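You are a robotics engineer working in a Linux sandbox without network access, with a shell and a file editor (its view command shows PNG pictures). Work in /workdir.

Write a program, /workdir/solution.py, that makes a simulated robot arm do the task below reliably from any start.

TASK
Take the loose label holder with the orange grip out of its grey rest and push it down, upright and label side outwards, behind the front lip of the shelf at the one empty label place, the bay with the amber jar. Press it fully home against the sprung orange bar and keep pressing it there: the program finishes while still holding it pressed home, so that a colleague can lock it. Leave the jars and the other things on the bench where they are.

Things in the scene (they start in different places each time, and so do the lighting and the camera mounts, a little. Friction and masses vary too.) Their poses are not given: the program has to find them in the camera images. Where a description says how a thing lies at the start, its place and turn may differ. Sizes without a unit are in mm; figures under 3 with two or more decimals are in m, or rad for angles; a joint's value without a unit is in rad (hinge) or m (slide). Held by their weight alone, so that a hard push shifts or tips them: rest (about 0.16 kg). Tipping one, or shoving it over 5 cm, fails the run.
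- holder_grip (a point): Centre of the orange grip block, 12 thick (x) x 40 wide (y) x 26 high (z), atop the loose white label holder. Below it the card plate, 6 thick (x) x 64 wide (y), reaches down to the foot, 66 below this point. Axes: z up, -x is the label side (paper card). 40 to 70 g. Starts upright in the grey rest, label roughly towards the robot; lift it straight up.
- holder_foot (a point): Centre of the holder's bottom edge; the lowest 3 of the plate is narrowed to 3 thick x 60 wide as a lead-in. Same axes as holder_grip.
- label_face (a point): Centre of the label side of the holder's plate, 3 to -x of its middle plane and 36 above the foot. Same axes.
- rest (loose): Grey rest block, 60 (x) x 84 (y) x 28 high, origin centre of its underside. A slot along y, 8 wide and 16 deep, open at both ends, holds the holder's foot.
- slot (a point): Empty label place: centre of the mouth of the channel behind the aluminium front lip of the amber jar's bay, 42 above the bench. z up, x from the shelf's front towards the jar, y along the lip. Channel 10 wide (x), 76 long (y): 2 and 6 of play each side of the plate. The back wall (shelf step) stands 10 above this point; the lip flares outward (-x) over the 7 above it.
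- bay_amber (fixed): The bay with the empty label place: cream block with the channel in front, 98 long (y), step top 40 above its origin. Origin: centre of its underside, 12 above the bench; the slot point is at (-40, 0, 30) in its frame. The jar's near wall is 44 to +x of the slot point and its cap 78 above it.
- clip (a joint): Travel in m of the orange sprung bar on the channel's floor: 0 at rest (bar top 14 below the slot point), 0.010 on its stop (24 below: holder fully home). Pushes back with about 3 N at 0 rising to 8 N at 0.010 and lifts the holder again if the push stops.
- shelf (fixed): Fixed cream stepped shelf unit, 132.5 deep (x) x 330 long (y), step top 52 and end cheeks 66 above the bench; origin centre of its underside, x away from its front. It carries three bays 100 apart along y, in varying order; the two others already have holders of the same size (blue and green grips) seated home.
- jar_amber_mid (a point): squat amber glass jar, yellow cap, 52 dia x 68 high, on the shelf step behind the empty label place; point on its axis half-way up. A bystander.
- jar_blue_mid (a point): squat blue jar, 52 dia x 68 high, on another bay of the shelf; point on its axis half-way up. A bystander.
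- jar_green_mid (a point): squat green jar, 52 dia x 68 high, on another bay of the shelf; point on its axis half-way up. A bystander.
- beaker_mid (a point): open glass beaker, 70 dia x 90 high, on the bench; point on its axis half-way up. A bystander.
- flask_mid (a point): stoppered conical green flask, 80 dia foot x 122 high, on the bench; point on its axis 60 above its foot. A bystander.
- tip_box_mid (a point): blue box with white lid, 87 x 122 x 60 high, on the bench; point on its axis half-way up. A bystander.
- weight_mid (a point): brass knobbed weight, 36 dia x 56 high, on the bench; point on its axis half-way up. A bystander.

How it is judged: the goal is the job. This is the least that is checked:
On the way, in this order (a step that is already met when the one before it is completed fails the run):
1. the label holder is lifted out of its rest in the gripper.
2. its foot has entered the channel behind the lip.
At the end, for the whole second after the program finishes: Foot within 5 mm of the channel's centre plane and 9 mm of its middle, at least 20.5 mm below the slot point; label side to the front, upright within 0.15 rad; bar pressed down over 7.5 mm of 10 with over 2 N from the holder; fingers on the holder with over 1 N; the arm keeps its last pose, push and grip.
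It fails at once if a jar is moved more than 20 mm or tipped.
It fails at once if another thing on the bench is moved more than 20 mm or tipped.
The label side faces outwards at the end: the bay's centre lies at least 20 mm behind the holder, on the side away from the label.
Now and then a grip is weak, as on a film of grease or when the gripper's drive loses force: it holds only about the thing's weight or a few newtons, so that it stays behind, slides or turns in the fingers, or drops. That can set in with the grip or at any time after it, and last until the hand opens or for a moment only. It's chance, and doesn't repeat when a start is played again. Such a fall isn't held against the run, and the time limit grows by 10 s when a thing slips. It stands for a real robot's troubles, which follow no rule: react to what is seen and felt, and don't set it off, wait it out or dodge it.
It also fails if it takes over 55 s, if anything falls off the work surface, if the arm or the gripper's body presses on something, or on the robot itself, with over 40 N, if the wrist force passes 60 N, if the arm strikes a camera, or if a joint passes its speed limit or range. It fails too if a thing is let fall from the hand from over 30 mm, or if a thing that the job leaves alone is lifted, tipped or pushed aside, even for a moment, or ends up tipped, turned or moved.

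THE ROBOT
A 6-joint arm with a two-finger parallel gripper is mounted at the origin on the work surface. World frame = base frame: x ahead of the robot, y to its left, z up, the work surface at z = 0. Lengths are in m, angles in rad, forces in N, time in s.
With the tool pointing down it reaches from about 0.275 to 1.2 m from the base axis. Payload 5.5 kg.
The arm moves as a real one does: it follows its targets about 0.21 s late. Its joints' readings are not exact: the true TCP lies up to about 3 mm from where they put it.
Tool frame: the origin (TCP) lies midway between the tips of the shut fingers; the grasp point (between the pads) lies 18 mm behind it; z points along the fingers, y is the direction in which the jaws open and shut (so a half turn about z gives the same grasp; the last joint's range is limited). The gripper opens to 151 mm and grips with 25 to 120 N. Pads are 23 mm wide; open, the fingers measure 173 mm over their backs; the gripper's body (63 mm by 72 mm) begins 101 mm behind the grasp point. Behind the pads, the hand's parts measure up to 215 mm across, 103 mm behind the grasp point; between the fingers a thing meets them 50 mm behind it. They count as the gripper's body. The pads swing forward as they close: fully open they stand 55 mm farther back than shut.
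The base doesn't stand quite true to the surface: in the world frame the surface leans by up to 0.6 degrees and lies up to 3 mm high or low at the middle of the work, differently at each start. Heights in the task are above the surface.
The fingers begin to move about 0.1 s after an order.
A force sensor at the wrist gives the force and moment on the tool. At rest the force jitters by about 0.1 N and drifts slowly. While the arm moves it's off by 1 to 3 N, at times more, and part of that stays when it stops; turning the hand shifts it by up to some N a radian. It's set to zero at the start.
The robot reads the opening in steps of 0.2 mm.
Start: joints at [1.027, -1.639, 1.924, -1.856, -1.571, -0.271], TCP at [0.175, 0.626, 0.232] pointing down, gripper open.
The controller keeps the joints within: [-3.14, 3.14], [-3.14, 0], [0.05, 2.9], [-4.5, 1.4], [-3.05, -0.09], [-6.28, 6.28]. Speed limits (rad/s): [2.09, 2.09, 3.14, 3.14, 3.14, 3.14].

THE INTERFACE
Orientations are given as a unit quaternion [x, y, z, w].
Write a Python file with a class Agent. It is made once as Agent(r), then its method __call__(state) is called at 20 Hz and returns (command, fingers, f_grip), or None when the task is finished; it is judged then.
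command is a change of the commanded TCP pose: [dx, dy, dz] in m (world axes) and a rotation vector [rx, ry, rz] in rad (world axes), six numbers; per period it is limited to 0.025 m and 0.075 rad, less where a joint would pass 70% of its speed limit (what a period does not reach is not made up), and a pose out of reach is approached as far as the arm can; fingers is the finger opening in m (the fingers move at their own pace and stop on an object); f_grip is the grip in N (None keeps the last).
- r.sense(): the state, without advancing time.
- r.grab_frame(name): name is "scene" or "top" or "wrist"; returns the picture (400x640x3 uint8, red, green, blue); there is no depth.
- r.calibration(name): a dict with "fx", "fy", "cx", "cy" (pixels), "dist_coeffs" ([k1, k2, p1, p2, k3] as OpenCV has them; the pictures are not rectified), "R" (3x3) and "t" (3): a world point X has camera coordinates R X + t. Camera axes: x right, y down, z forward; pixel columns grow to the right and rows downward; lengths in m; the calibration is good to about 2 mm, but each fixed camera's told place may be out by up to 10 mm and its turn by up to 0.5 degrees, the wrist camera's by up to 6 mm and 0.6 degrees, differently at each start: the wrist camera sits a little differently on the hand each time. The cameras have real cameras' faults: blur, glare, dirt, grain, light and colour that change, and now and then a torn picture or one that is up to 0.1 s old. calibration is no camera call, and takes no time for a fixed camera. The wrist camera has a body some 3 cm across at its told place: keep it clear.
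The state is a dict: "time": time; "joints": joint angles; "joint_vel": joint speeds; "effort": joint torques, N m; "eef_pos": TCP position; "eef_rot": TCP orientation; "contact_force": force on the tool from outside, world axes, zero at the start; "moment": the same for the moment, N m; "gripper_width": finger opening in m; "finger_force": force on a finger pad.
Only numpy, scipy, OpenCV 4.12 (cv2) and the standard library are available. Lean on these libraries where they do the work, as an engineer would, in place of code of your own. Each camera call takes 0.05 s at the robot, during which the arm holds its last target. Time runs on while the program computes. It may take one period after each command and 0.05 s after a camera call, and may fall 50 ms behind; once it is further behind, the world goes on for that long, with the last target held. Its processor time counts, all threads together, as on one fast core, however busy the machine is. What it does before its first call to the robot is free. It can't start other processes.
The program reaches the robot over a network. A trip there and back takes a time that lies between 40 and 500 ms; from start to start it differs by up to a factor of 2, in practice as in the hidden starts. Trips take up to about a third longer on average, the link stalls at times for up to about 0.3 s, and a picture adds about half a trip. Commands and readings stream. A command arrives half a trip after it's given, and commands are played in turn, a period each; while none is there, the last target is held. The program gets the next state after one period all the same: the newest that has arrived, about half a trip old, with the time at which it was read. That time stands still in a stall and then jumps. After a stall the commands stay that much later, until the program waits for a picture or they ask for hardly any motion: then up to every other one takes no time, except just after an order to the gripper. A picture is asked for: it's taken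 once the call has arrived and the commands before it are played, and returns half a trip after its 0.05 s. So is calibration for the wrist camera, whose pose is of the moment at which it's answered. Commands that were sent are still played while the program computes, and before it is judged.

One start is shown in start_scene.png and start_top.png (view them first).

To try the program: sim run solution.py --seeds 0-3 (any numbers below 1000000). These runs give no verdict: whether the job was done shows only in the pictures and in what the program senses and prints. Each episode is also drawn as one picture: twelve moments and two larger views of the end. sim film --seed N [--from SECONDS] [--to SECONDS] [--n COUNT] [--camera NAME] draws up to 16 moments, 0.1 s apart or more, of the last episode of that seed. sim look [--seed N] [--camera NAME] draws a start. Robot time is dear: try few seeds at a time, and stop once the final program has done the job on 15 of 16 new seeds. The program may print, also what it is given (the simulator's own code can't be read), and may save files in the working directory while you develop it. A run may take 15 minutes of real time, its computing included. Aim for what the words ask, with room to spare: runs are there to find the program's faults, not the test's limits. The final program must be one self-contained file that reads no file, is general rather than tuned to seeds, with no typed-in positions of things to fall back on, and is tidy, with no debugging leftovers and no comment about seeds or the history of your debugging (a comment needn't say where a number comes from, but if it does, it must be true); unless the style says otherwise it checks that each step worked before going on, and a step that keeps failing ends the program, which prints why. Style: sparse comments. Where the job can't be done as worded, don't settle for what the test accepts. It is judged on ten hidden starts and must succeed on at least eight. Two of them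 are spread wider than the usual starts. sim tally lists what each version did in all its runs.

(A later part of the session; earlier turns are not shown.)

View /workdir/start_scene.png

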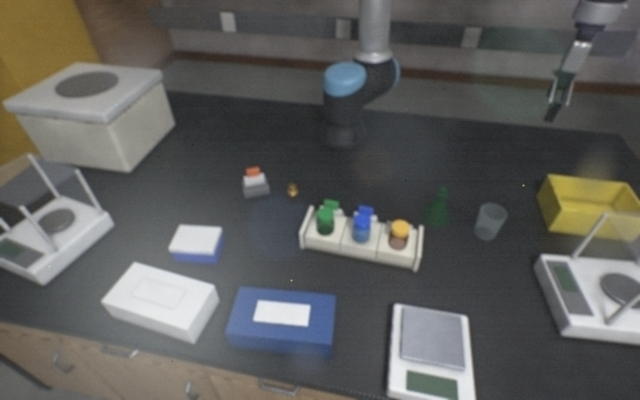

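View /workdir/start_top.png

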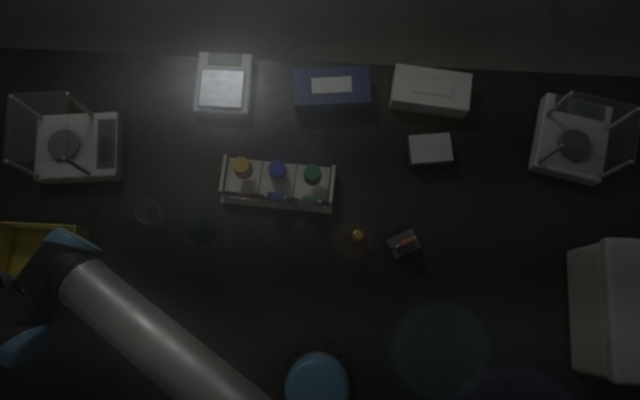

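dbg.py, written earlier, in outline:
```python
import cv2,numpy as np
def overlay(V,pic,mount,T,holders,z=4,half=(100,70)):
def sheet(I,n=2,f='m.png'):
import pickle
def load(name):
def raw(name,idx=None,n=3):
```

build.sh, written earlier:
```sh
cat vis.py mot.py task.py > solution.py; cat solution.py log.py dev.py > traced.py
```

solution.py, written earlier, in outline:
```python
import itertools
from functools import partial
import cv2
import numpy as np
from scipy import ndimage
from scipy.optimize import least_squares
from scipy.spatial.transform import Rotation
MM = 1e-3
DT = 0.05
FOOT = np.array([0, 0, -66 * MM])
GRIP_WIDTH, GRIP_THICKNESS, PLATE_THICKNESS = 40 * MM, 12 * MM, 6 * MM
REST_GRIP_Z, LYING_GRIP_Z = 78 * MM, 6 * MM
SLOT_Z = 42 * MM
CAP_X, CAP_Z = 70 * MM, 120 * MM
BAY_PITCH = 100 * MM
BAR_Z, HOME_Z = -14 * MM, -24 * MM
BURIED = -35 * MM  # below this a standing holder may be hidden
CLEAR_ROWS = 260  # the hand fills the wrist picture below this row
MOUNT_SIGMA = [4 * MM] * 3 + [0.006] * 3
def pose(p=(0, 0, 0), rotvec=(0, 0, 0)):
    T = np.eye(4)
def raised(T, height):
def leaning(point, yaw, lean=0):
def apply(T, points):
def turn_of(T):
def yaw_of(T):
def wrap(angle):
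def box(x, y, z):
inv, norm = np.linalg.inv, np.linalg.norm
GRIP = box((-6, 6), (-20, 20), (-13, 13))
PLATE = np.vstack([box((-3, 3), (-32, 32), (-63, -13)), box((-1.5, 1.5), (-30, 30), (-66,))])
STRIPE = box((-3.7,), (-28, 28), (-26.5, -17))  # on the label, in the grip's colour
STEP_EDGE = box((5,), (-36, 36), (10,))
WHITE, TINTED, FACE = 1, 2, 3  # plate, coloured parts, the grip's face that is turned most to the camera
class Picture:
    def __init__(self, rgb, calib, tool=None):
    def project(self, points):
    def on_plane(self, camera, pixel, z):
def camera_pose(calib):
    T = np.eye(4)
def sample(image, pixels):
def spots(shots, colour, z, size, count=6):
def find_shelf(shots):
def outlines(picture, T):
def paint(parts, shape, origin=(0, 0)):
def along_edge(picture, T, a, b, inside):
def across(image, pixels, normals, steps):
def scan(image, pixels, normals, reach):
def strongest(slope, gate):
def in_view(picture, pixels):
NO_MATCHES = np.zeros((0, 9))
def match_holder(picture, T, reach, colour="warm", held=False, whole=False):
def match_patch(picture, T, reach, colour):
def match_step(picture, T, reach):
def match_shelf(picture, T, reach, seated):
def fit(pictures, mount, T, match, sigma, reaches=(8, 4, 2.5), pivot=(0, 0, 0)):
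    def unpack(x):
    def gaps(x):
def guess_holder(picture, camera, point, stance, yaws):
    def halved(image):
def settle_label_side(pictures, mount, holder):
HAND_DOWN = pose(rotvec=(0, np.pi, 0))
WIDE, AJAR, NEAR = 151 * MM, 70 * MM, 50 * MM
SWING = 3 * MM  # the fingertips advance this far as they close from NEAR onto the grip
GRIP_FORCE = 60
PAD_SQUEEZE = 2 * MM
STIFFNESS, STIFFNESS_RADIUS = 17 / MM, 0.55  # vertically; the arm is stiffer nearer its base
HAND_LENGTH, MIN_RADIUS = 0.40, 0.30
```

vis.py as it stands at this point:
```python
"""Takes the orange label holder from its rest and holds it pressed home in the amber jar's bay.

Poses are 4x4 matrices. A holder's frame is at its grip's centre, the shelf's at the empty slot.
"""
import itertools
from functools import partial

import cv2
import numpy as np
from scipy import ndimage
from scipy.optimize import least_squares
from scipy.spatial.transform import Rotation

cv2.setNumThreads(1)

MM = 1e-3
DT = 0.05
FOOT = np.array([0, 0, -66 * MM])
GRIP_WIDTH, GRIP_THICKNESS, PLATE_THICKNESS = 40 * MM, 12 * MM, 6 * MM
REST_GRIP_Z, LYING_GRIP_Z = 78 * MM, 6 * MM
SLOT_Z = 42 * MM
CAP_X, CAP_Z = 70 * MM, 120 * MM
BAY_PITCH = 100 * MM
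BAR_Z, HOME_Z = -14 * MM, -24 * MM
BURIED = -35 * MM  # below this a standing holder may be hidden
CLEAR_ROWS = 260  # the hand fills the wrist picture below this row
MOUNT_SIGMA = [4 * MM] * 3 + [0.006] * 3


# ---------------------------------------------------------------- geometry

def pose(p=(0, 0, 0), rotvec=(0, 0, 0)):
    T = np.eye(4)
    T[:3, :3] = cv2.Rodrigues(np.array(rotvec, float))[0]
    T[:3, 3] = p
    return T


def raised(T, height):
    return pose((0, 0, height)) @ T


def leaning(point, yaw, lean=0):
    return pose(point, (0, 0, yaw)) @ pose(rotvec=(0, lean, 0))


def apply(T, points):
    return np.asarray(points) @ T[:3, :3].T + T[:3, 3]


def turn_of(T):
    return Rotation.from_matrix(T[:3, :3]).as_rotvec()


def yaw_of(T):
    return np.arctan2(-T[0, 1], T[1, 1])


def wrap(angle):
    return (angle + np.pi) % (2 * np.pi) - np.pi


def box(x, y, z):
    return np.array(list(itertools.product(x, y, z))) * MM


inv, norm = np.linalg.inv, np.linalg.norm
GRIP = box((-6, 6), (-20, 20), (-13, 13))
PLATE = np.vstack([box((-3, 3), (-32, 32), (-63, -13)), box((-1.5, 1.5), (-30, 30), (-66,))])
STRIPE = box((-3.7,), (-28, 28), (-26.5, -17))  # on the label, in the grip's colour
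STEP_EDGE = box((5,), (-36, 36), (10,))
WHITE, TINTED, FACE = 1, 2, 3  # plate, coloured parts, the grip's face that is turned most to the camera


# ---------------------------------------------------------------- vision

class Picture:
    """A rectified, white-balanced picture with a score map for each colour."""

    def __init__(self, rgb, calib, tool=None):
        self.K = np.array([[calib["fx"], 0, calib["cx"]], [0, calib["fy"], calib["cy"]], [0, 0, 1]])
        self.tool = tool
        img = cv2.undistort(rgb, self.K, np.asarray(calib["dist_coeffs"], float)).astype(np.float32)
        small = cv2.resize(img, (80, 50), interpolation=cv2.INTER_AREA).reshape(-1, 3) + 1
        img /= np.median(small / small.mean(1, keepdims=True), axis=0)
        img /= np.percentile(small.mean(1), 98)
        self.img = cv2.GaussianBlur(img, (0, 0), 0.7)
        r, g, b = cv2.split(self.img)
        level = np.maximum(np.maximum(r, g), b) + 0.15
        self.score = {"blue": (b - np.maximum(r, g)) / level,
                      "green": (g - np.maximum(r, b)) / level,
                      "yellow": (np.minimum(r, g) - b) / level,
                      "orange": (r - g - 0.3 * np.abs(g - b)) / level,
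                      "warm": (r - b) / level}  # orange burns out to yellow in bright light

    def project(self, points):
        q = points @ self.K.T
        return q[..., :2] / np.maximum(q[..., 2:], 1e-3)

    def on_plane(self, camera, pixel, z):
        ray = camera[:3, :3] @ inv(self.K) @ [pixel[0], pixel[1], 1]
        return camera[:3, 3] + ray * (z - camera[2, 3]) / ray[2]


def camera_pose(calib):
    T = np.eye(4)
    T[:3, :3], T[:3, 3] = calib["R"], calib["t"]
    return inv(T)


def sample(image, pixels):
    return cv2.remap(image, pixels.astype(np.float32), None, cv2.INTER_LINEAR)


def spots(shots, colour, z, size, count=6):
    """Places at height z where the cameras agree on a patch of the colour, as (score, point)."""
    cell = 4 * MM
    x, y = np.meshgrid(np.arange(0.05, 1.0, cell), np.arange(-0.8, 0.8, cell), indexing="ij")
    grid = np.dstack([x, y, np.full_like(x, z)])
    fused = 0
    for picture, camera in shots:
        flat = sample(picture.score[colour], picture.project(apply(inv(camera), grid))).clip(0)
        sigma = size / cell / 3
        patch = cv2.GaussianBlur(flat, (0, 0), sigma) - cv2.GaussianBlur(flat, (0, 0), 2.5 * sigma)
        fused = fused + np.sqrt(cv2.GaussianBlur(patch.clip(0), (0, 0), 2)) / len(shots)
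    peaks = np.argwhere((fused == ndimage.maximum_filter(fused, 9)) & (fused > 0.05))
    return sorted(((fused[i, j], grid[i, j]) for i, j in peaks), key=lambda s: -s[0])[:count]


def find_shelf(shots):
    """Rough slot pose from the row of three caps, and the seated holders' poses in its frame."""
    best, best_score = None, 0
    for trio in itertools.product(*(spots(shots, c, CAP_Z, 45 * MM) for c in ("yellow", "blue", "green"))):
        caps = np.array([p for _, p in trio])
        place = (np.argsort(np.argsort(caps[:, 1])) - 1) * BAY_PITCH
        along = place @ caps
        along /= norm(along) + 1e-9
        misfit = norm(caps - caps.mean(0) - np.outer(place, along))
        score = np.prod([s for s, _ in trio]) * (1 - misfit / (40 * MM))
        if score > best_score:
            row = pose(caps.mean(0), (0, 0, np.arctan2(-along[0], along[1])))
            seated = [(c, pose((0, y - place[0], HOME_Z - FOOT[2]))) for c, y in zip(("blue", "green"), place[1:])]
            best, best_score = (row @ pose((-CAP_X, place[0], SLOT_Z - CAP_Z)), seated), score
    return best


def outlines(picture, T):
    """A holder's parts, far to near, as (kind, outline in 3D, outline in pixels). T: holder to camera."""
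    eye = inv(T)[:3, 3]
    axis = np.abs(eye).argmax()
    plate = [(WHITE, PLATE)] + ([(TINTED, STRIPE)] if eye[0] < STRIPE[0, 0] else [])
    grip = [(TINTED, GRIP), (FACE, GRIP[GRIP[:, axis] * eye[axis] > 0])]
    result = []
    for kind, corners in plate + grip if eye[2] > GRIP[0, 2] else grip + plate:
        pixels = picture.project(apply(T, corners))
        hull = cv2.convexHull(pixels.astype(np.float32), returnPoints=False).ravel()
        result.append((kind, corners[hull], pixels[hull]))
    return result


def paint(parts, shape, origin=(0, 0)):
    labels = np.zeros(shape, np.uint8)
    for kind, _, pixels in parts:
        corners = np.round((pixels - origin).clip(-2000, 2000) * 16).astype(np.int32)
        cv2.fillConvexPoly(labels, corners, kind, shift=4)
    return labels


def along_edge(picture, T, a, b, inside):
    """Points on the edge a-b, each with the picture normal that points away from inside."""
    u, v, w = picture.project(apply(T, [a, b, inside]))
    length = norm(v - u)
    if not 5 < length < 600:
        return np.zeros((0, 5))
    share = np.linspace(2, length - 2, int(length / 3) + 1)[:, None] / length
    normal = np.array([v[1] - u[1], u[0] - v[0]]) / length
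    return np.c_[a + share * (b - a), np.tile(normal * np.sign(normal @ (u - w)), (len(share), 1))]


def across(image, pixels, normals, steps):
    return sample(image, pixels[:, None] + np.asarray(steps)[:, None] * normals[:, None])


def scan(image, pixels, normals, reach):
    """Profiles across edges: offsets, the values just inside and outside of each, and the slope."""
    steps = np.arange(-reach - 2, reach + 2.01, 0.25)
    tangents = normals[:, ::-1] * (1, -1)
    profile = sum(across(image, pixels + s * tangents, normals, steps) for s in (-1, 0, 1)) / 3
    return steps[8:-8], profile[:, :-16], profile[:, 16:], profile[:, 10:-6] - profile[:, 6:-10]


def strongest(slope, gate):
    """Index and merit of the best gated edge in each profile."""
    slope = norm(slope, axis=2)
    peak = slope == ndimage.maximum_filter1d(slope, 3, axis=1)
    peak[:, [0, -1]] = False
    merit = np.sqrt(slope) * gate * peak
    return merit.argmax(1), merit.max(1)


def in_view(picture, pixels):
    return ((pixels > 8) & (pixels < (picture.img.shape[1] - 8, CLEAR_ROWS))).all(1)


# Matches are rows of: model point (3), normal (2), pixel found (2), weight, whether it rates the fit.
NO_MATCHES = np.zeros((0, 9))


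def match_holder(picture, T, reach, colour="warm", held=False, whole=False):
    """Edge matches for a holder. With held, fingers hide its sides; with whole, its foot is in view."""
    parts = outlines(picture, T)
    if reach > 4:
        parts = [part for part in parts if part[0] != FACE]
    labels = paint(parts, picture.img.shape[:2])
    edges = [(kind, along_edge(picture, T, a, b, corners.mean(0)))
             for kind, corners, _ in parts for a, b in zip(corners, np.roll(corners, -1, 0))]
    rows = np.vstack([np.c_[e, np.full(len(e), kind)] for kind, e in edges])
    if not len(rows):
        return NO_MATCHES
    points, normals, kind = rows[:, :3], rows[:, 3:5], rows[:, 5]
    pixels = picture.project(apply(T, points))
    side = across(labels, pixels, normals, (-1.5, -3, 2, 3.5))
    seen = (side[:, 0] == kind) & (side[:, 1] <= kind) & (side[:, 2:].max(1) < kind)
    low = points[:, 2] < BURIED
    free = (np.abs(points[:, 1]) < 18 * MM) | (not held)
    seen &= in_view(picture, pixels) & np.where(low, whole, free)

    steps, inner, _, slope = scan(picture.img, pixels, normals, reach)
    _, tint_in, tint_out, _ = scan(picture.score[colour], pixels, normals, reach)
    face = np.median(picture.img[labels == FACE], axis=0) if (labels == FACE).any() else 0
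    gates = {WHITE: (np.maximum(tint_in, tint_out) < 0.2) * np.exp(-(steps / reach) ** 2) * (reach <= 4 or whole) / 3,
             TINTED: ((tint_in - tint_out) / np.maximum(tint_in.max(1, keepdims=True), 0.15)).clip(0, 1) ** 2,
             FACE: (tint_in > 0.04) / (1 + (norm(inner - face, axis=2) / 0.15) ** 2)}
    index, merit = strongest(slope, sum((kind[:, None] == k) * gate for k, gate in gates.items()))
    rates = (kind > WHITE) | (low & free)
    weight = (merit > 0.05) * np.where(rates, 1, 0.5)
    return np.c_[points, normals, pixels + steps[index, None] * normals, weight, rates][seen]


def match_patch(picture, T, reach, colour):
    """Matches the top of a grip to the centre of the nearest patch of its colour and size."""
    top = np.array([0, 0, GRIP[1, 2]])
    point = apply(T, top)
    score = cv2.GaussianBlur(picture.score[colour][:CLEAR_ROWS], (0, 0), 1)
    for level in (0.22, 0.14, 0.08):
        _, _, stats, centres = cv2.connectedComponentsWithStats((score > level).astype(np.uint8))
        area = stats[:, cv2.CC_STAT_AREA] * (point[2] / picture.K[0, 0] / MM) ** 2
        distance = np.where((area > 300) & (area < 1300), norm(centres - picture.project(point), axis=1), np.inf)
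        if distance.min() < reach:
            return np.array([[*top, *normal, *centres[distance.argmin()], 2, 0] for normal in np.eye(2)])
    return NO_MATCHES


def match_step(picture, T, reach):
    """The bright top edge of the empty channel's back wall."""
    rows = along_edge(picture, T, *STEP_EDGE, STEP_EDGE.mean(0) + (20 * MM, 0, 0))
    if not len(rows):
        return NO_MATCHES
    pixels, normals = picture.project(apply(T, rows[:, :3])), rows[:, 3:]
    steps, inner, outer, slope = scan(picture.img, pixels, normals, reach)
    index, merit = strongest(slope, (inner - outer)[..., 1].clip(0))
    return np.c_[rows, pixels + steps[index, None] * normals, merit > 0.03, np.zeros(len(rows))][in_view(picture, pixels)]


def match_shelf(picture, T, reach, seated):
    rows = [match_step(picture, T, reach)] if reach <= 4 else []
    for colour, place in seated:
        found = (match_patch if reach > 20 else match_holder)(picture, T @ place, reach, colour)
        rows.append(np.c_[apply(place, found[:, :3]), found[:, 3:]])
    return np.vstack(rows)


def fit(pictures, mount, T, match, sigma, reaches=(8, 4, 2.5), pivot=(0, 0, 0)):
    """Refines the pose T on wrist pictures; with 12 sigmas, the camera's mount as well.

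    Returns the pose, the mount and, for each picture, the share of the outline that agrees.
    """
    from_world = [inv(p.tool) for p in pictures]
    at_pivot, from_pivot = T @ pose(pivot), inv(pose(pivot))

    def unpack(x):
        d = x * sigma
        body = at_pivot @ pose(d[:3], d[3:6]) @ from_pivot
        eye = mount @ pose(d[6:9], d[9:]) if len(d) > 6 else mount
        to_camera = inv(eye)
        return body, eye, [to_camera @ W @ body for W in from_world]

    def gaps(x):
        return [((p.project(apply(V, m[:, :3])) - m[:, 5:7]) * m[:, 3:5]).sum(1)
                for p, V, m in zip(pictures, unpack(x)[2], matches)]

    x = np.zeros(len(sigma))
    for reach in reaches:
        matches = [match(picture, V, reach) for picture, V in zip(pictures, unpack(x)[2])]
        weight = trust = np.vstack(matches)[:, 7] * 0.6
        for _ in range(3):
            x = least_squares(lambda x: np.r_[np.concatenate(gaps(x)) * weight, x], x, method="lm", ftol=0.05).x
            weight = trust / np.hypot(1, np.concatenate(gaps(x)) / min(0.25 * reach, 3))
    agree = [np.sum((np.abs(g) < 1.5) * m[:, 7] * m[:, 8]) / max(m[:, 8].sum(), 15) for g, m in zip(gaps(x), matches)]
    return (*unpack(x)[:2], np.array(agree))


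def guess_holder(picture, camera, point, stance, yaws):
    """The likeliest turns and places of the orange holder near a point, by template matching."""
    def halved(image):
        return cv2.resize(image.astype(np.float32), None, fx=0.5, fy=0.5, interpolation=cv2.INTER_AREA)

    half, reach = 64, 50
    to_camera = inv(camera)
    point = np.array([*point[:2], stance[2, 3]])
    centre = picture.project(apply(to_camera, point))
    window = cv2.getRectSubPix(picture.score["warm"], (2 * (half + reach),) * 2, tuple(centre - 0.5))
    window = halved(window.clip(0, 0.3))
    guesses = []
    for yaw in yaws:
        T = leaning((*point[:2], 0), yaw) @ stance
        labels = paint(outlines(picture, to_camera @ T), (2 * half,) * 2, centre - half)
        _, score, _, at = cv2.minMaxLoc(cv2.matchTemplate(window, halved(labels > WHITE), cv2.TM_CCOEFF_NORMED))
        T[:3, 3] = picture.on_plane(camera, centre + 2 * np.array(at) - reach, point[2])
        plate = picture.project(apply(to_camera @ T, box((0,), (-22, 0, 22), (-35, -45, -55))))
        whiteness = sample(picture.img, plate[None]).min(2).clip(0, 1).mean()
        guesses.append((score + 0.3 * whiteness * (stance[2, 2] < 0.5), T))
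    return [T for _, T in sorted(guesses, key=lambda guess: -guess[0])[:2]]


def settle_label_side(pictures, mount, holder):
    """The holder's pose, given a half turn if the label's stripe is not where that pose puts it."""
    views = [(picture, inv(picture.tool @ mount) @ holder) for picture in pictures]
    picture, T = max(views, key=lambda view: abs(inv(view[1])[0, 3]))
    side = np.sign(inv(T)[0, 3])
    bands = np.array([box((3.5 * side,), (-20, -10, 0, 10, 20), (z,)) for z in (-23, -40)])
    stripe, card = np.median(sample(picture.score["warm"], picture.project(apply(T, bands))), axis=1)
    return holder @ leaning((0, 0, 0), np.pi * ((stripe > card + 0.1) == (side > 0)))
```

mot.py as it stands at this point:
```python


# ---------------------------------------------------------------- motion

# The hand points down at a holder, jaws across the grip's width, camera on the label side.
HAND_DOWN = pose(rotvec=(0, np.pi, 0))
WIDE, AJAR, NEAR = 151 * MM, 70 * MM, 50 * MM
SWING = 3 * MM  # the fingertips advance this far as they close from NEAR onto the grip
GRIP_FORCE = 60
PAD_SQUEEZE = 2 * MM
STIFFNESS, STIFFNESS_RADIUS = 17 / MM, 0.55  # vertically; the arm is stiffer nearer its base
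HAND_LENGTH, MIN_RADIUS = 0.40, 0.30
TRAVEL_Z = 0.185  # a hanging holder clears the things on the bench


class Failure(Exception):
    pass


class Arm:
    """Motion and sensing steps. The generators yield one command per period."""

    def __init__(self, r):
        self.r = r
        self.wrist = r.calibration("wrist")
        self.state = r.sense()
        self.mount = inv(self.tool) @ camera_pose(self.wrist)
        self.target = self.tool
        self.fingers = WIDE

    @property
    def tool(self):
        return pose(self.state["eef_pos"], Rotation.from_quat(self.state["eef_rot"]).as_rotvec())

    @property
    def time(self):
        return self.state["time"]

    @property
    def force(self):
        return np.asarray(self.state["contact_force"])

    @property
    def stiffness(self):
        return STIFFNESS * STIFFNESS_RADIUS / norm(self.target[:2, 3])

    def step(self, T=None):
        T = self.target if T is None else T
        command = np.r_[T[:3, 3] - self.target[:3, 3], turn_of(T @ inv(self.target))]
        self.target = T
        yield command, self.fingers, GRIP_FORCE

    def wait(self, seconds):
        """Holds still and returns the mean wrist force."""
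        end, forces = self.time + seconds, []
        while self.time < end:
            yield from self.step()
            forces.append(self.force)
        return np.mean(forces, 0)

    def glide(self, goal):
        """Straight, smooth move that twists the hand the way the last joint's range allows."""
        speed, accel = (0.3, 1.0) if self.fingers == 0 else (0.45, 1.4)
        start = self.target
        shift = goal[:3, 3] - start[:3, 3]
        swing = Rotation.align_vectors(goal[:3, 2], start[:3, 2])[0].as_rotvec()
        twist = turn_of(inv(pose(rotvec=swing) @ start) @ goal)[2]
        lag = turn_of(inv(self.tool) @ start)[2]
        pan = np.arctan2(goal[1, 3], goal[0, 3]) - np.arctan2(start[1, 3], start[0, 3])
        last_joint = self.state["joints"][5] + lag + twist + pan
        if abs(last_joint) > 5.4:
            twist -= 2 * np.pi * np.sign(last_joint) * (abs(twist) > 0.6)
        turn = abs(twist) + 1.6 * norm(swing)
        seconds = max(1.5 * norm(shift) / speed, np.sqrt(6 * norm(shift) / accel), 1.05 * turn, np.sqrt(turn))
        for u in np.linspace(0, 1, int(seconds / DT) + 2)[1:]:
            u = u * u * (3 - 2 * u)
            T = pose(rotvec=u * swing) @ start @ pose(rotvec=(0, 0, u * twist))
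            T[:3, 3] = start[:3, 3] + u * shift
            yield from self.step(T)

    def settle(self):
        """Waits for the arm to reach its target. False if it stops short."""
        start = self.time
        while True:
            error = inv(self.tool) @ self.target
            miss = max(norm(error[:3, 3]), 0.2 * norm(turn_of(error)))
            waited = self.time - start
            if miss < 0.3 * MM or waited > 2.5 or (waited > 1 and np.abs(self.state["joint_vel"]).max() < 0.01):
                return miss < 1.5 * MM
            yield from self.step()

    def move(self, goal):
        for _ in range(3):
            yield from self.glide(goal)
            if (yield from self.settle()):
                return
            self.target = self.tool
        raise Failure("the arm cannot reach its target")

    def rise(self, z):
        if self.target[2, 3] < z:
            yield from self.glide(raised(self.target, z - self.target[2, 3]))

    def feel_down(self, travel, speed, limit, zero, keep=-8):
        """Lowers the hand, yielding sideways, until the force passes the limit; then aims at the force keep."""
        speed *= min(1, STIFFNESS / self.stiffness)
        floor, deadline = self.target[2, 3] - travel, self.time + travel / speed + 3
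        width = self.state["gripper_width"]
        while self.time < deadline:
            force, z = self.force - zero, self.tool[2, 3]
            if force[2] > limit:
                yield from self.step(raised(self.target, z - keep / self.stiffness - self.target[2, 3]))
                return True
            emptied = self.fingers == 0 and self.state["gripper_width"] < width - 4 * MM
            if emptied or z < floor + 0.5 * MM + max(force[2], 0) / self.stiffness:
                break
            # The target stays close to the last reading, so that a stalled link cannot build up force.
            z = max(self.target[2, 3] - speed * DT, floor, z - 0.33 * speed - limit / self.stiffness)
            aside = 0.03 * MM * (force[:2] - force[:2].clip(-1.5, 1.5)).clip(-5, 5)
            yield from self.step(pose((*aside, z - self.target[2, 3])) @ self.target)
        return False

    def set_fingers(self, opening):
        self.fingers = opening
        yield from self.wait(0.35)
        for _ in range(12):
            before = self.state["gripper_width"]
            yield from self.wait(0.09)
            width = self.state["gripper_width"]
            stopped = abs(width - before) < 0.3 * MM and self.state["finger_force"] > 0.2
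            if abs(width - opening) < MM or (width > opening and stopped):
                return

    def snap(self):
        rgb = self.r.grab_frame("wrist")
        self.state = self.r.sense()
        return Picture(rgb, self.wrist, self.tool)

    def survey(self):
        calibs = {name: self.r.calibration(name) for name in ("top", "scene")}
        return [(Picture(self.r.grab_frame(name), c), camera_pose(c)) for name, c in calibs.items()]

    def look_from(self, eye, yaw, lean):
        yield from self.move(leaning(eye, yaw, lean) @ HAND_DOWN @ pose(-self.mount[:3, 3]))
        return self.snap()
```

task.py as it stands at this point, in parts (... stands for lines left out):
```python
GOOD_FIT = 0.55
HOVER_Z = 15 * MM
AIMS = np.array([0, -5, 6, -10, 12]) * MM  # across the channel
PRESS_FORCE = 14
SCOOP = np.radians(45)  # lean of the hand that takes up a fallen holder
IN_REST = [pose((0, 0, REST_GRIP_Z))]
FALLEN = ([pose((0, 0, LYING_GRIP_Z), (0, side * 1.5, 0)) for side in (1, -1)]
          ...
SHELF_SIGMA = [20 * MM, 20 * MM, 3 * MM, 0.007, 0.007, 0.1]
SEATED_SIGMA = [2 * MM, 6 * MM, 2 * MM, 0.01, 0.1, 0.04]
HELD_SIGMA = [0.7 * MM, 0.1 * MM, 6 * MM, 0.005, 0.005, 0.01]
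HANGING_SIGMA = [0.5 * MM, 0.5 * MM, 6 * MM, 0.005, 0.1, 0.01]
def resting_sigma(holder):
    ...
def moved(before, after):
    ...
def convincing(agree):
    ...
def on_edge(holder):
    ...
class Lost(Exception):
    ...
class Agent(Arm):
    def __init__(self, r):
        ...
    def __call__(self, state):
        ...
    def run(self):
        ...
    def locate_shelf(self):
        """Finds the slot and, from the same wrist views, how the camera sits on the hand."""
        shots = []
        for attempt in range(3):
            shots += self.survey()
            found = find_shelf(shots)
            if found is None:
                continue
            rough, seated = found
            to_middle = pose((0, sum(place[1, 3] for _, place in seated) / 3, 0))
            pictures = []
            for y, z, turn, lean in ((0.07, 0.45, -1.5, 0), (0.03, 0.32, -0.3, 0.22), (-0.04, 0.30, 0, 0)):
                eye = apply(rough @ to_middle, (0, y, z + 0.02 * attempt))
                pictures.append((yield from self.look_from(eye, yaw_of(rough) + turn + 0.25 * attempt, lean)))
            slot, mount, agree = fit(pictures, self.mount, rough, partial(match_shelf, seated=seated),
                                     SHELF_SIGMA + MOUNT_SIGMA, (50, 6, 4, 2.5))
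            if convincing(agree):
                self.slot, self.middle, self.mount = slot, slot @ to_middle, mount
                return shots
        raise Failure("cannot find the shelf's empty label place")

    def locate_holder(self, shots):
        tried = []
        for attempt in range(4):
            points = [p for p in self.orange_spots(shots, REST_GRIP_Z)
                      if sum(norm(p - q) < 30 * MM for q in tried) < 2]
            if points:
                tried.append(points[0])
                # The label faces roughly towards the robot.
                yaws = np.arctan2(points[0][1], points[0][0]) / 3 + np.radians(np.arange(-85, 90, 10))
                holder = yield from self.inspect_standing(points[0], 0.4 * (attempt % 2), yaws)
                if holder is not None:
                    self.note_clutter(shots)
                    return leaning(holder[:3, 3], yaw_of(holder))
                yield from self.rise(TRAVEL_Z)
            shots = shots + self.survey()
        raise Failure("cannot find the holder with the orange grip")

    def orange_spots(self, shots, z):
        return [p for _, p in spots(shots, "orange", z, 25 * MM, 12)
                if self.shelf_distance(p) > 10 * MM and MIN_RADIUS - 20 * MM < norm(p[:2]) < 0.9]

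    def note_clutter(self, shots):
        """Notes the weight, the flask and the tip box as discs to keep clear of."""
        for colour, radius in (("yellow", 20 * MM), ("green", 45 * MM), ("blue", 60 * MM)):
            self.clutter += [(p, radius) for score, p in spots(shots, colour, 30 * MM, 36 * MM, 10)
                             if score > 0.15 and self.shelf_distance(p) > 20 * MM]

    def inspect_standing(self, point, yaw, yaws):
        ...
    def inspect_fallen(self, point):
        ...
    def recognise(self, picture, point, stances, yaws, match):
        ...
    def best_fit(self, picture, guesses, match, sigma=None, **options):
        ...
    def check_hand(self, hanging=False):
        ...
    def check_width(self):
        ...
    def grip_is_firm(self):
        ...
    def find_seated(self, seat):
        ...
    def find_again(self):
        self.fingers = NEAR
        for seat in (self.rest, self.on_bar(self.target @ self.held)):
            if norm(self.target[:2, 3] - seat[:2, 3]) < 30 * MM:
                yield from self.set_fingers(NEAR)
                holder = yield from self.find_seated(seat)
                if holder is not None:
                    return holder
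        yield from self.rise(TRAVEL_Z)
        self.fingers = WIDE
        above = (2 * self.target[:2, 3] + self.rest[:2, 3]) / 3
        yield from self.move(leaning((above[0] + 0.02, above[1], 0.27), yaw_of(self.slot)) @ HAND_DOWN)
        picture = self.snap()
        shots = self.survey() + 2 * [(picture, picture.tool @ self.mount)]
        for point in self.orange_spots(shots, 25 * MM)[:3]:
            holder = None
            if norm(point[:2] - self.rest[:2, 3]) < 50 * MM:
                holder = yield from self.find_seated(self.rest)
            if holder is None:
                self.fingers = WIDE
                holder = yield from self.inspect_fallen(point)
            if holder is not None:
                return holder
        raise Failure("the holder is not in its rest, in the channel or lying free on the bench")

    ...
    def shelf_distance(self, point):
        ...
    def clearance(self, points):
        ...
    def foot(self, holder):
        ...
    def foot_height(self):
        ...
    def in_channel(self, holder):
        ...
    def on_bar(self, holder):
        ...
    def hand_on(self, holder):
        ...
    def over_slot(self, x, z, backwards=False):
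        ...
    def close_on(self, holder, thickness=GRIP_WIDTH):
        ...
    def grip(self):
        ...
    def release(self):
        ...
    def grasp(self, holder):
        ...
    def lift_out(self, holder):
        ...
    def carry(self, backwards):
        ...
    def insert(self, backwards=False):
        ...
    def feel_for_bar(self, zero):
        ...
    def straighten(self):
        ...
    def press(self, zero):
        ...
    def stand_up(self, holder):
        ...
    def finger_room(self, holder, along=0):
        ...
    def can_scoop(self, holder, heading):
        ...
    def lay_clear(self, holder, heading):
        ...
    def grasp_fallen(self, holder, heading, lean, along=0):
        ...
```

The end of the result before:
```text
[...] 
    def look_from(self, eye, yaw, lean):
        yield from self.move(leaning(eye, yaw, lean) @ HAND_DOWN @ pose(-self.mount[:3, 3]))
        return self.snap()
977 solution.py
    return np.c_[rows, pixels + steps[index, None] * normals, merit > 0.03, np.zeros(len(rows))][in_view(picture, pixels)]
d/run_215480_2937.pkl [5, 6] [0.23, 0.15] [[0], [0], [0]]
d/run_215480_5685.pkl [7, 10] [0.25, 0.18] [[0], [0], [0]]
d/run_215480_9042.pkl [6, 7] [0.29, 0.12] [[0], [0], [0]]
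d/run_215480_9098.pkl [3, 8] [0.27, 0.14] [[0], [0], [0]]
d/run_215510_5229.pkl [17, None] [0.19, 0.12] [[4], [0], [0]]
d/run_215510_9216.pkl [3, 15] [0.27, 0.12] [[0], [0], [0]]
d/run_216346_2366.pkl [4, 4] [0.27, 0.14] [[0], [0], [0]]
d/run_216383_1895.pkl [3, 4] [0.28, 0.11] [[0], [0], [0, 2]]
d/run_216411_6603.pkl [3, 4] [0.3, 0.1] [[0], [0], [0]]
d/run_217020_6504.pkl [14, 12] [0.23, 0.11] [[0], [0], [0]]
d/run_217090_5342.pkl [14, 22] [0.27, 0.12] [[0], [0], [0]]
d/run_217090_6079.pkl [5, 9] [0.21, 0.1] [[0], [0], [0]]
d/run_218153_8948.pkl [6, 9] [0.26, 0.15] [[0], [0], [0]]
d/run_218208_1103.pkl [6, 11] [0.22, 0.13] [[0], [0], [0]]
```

```bash
cd /workdir; rm m.png; python3 -c "
from dbg import *;import solution as V
A=load('d/run_215510_5229');sheet([np.ascontiguousarray(l[1][...,::-1]) for l in A[:6]],3)
P,m=pics(V,'d/run_215510_5229')
for c in('yellow','warm','blue','green'):print(c,[(round(float(s),2),p[:2].round(2).tolist()) for s,p in V.spots(P[:2],c,.12,.045)])"
```

View /workdir/m.png

```text
yellow [(0.23, [0.29, 0.8]), (0.23, [0.34, 0.65]), (0.2, [0.49, 0.63]), (0.18, [0.49, 0.74]), (0.15, [0.53, -0.05]), (0.14, [0.49, -0.15])]
warm [(0.24, [0.29, 0.8]), (0.23, [0.34, 0.65]), (0.22, [0.49, 0.63]), (0.2, [0.42, -0.34]), (0.19, [0.49, 0.74]), (0.19, [0.54, -0.05])]
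blue [(0.27, [0.53, 0.05]), (0.24, [0.83, 0.09]), (0.24, [0.85, -0.08]), (0.17, [0.73, -0.23]), (0.14, [0.73, -0.28]), (0.14, [0.53, -0.31])]
green [(0.28, [0.55, 0.14]), (0.17, [0.41, 0.34]), (0.14, [0.51, 0.32]), (0.09, [0.94, 0.31]), (0.09, [0.83, -0.69]), (0.09, [0.87, 0.32])]
```

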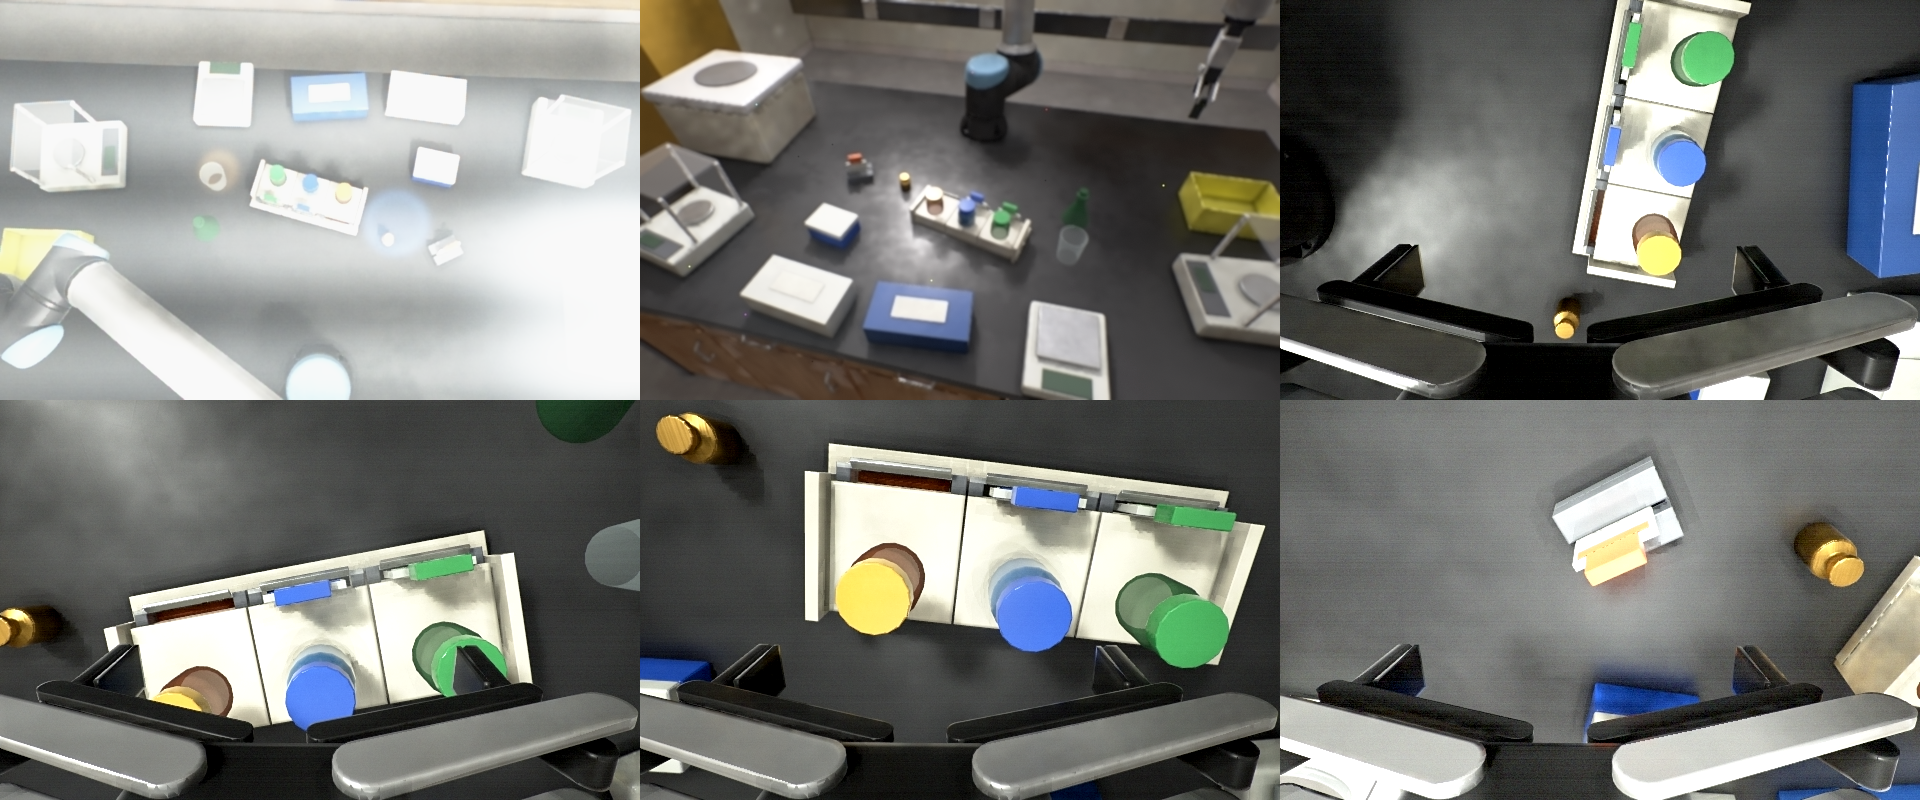

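```bash
cd /workdir; python3 - <<'E'
s=open('vis.py').read()
s=s.replace('''    for trio in itertools.product(*(spots(shots, c, CAP_Z, 45 * MM) for c in ("yellow", "blue", "green"))):
        caps = np.array([p for _, p in trio])
''','''    for trio in itertools.product(*(spots(shots, c, CAP_Z, 45 * MM) for c in ("yellow", "blue", "green"))):
        caps = np.array([p for _, p in trio])
        if np.ptp(caps, axis=0).max() > 2.5 * BAY_PITCH:
            continue
''').replace("count=6):","count=12):")
s=s.replace('''    return np.c_[rows, pixels + steps[index, None] * normals, merit > 0.03, np.zeros(len(rows))][in_view(picture, pixels)]''','''    found = pixels + steps[index, None] * normals
    return np.c_[rows, found, merit > 0.03, np.zeros(len(rows))][in_view(picture, pixels)]''')
open('vis.py','w').write(s)
s=open('mot.py').read()
s=s.replace('''        self.fingers = opening
        yield''','''        self.fingers, start = opening, self.state["gripper_width"]
        yield''').replace("(width > opening and stopped)","(width < start - 3 * MM and stopped)")
s+='''
    def overview(self, bearing):
        """A wrist picture from high up, as shots that outweigh the fixed cameras'."""
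        yield from self.rise(TRAVEL_Z)
        self.fingers = WIDE
        picture = yield from self.look_from(apply(leaning((0, 0, 0), bearing), (0.42, 0, 0.65)), bearing / 2, 0)
        return 3 * [(picture, picture.tool @ self.mount)]
'''
open('mot.py','w').write(s)
s=open('task.py').read()
s=s.replace('''        shots = []
        for attempt in range(3):
            shots += self.survey()
''','''        shots = self.survey()
        for attempt in range(3):
            if attempt:
                shots = shots + (yield from self.overview(0.3 * (attempt - 1)))
''')
s=s.replace('''                yield from self.rise(TRAVEL_Z)
            shots = shots + self.survey()
''','''            shots = shots + (yield from self.overview(0.6 if attempt == 2 else -0.6))
''').replace("25 * MM, 12)","25 * MM)").replace("36 * MM, 10)","36 * MM)")
open('task.py','w').write(s)
E
sh build.sh; (cat traced.py; cat <<'E'
_g=Rec.grab_frame
Rec.grab_frame=lambda s,n:_g(s,n) if n=='wrist' else _g(s,n)*0+250
E
) > blind.py; sim run blind.py --seeds 21 | grep -v printed;  sim run traced.py --seeds 0,22,23,24 | grep -v printed
```

```text
seed 21: ran (39.98 s, 0.72 s of it while the program computed)
  peaks (forces smoothed over 0.04 s; joint_speed as a share of its limit): {'wrist_N': 16.14, 'joint_speed': 0.66}
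    LOG d/run_218873_2952
        fit [0.96 0.85 0.93] [ 0.8 -2.   1.5] [ 0.004  0.006 -0.01 ]
    9.5 locate_shelf [ 0.4378 -0.0608  0.0435] [ 0.0045  0.006  -0.2109]
        multi 0.26 0.16 None None
        multi 0.24 0.24 None None
        multi 0.94 [30.  15.3 31.1] [-0.004   0.0146  0.2644]
        fit [0.92 0.89] [-1.7  0.7  3.1] [-0.001  0.003 -0.002]
    21.9 locate_holder [ 0.2909 -0.3473  0.0832] [0.     0.     0.2627]
    25.4 close_on [ -0.    0.  -13.5] w0.0376 f61.0
        fit [0.95] [-0.1 -0.   1.2] [-0.     0.003  0.   ]
        fit [0.95] [ 0. -0.  0.] [-0.     0.002  0.001]
    26.4 lift_out 
        fit [0.93] [ 0.1 -0.  -0. ] [-0.     0.008  0.   ]
    29.4 carry 
    35.7 insert foot [  0.4  -0.2 -16. ] F [-0.8  0.9  4.6]
    holding the holder pressed home with 13 N
    38.6 press foot [  0.9  -0.3 -22.8] F [-2.1  2.1 12.4]
seed 21 drawn, picture: /workdir/pics/film_36_21.png
1 run
seed 0: ran (26.08 s, 0.63 s of it while the program computed)
  peaks (forces smoothed over 0.04 s; joint_speed as a share of its limit): {'wrist_N': 1.81, 'joint_speed': 0.49}
    LOG d/run_218911_4238
        fit [0.11 0.92 0.74] [-1.7  0.3  0.4] [-0.003  0.008  0.006]
        fit [0.25 0.91 0.74] [-3.4  2.2  0.9] [-0.003  0.    -0.011]
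        fit [0.15 0.96 0.86] [-6.3  0.8  0.5] [-0.002  0.002  0.004]
    giving up: cannot find the shelf's empty label place
seed 22: ran (29.21 s, 0.28 s of it while the program computed)
  peaks (forces smoothed over 0.04 s; joint_speed as a share of its limit): {'wrist_N': 18.89, 'joint_speed': 0.48}
    LOG d/run_218911_6384
        fit [0.99 0.9  0.88] [ 3.7 -1.  -2. ] [-0.001  0.007  0.017]
    7.6 locate_shelf [0.5525 0.1615 0.04  ] [-0.001   0.0072  0.0777]
        multi 0.92 [24.1 12.9 34.5] [-0.0051  0.0091  0.2439]
        fit [0.9  0.81] [-0.7  0.4  1.1] [-0.002  0.004 -0.001]
    11.3 locate_holder [ 0.4582 -0.3046  0.0782] [0.     0.     0.2433]
    14.6 close_on [  0.   0. -14.] w0.0376 f61.0
        fit [0.83] [-0.   0.  -1.4] [-0.     0.002  0.   ]
        fit [0.8] [ 0.1  0.  -0.2] [ 0.     0.001 -0.001]
    15.6 lift_out 
        fit [0.83] [ 0.1 -0.   0.1] [ 0.     0.006 -0.002]
    19.4 carry 
    25.3 insert foot [  0.4   0.  -19.6] F [-1.  -0.1  4.8]
    holding the holder pressed home with 15 N
    27.8 press foot [  1.   -0.  -26.1] F [-3.7 -0.1 15. ]
seed 23: ran (29.13 s, 0.53 s of it while the program computed)
  peaks (forces smoothed over 0.04 s; joint_speed as a share of its limit): {'wrist_N': 2.88, 'joint_speed': 0.51}
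    LOG d/run_218911_4098
        fit [0.98 0.92 0.84] [2.2 0.9 2. ] [0.005 0.002 0.024]
    7.6 locate_shelf [ 0.5875 -0.0792  0.044 ] [ 0.0054  0.0017 -0.1973]
        multi 0.55 0.53 None None
        multi 0.31 0.27 None None
        multi 0.25 0.26 None None
        multi 0.20 0.20 None None
    giving up: cannot find the holder with the orange grip
seed 24: ran (29.53 s, 0.28 s of it while the program computed)
  peaks (forces smoothed over 0.04 s; joint_speed as a share of its limit): {'wrist_N': 20.51, 'joint_speed': 0.47}
    LOG d/run_218911_3368
        fit [0.85 0.76 0.52] [ 7.6 -7.8  2.5] [-0.001  0.002  0.005]
    7.4 locate_shelf [0.5783 0.0282 0.0445] [-0.0006  0.0025  0.0049]
        multi 0.95 [22.3 11.1 37.9] [ 0.0019 -0.0033 -0.2304]
        fit [0.91 0.92] [-1.3 -0.2  2.3] [ 0.003 -0.002  0.002]
    11.1 locate_holder [ 0.4664 -0.3202  0.0766] [ 0.      0.     -0.2284]
    14.3 close_on [ -0.    0.  -13.5] w0.0376 f61.0
        fit [0.62] [-0.  -0.  -2.4] [ 0.    -0.001 -0.001]
        fit [0.97] [ 0.4  0.  -1.6] [-0.    -0.001  0.001]
    15.4 lift_out 
        fit [0.86] [-0.   0.  -0.1] [ 0.    -0.012  0.001]
    18.7 carry 
    25.5 insert foot [  0.4  -0.  -21.3] F [-0.4  0.2  4.5]
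    holding the holder pressed home with 15 N
    28.1 press foot [  0.9  -0.  -28. ] F [-3.4  2.  14.6]
seed 0 drawn, picture: /workdir/pics/film_40_0.png
seed 22 drawn, picture: /workdir/pics/film_40_22.png
seed 23 drawn, picture: /workdir/pics/film_40_23.png
seed 24 drawn, picture: /workdir/pics/film_40_24.png
4 run
```

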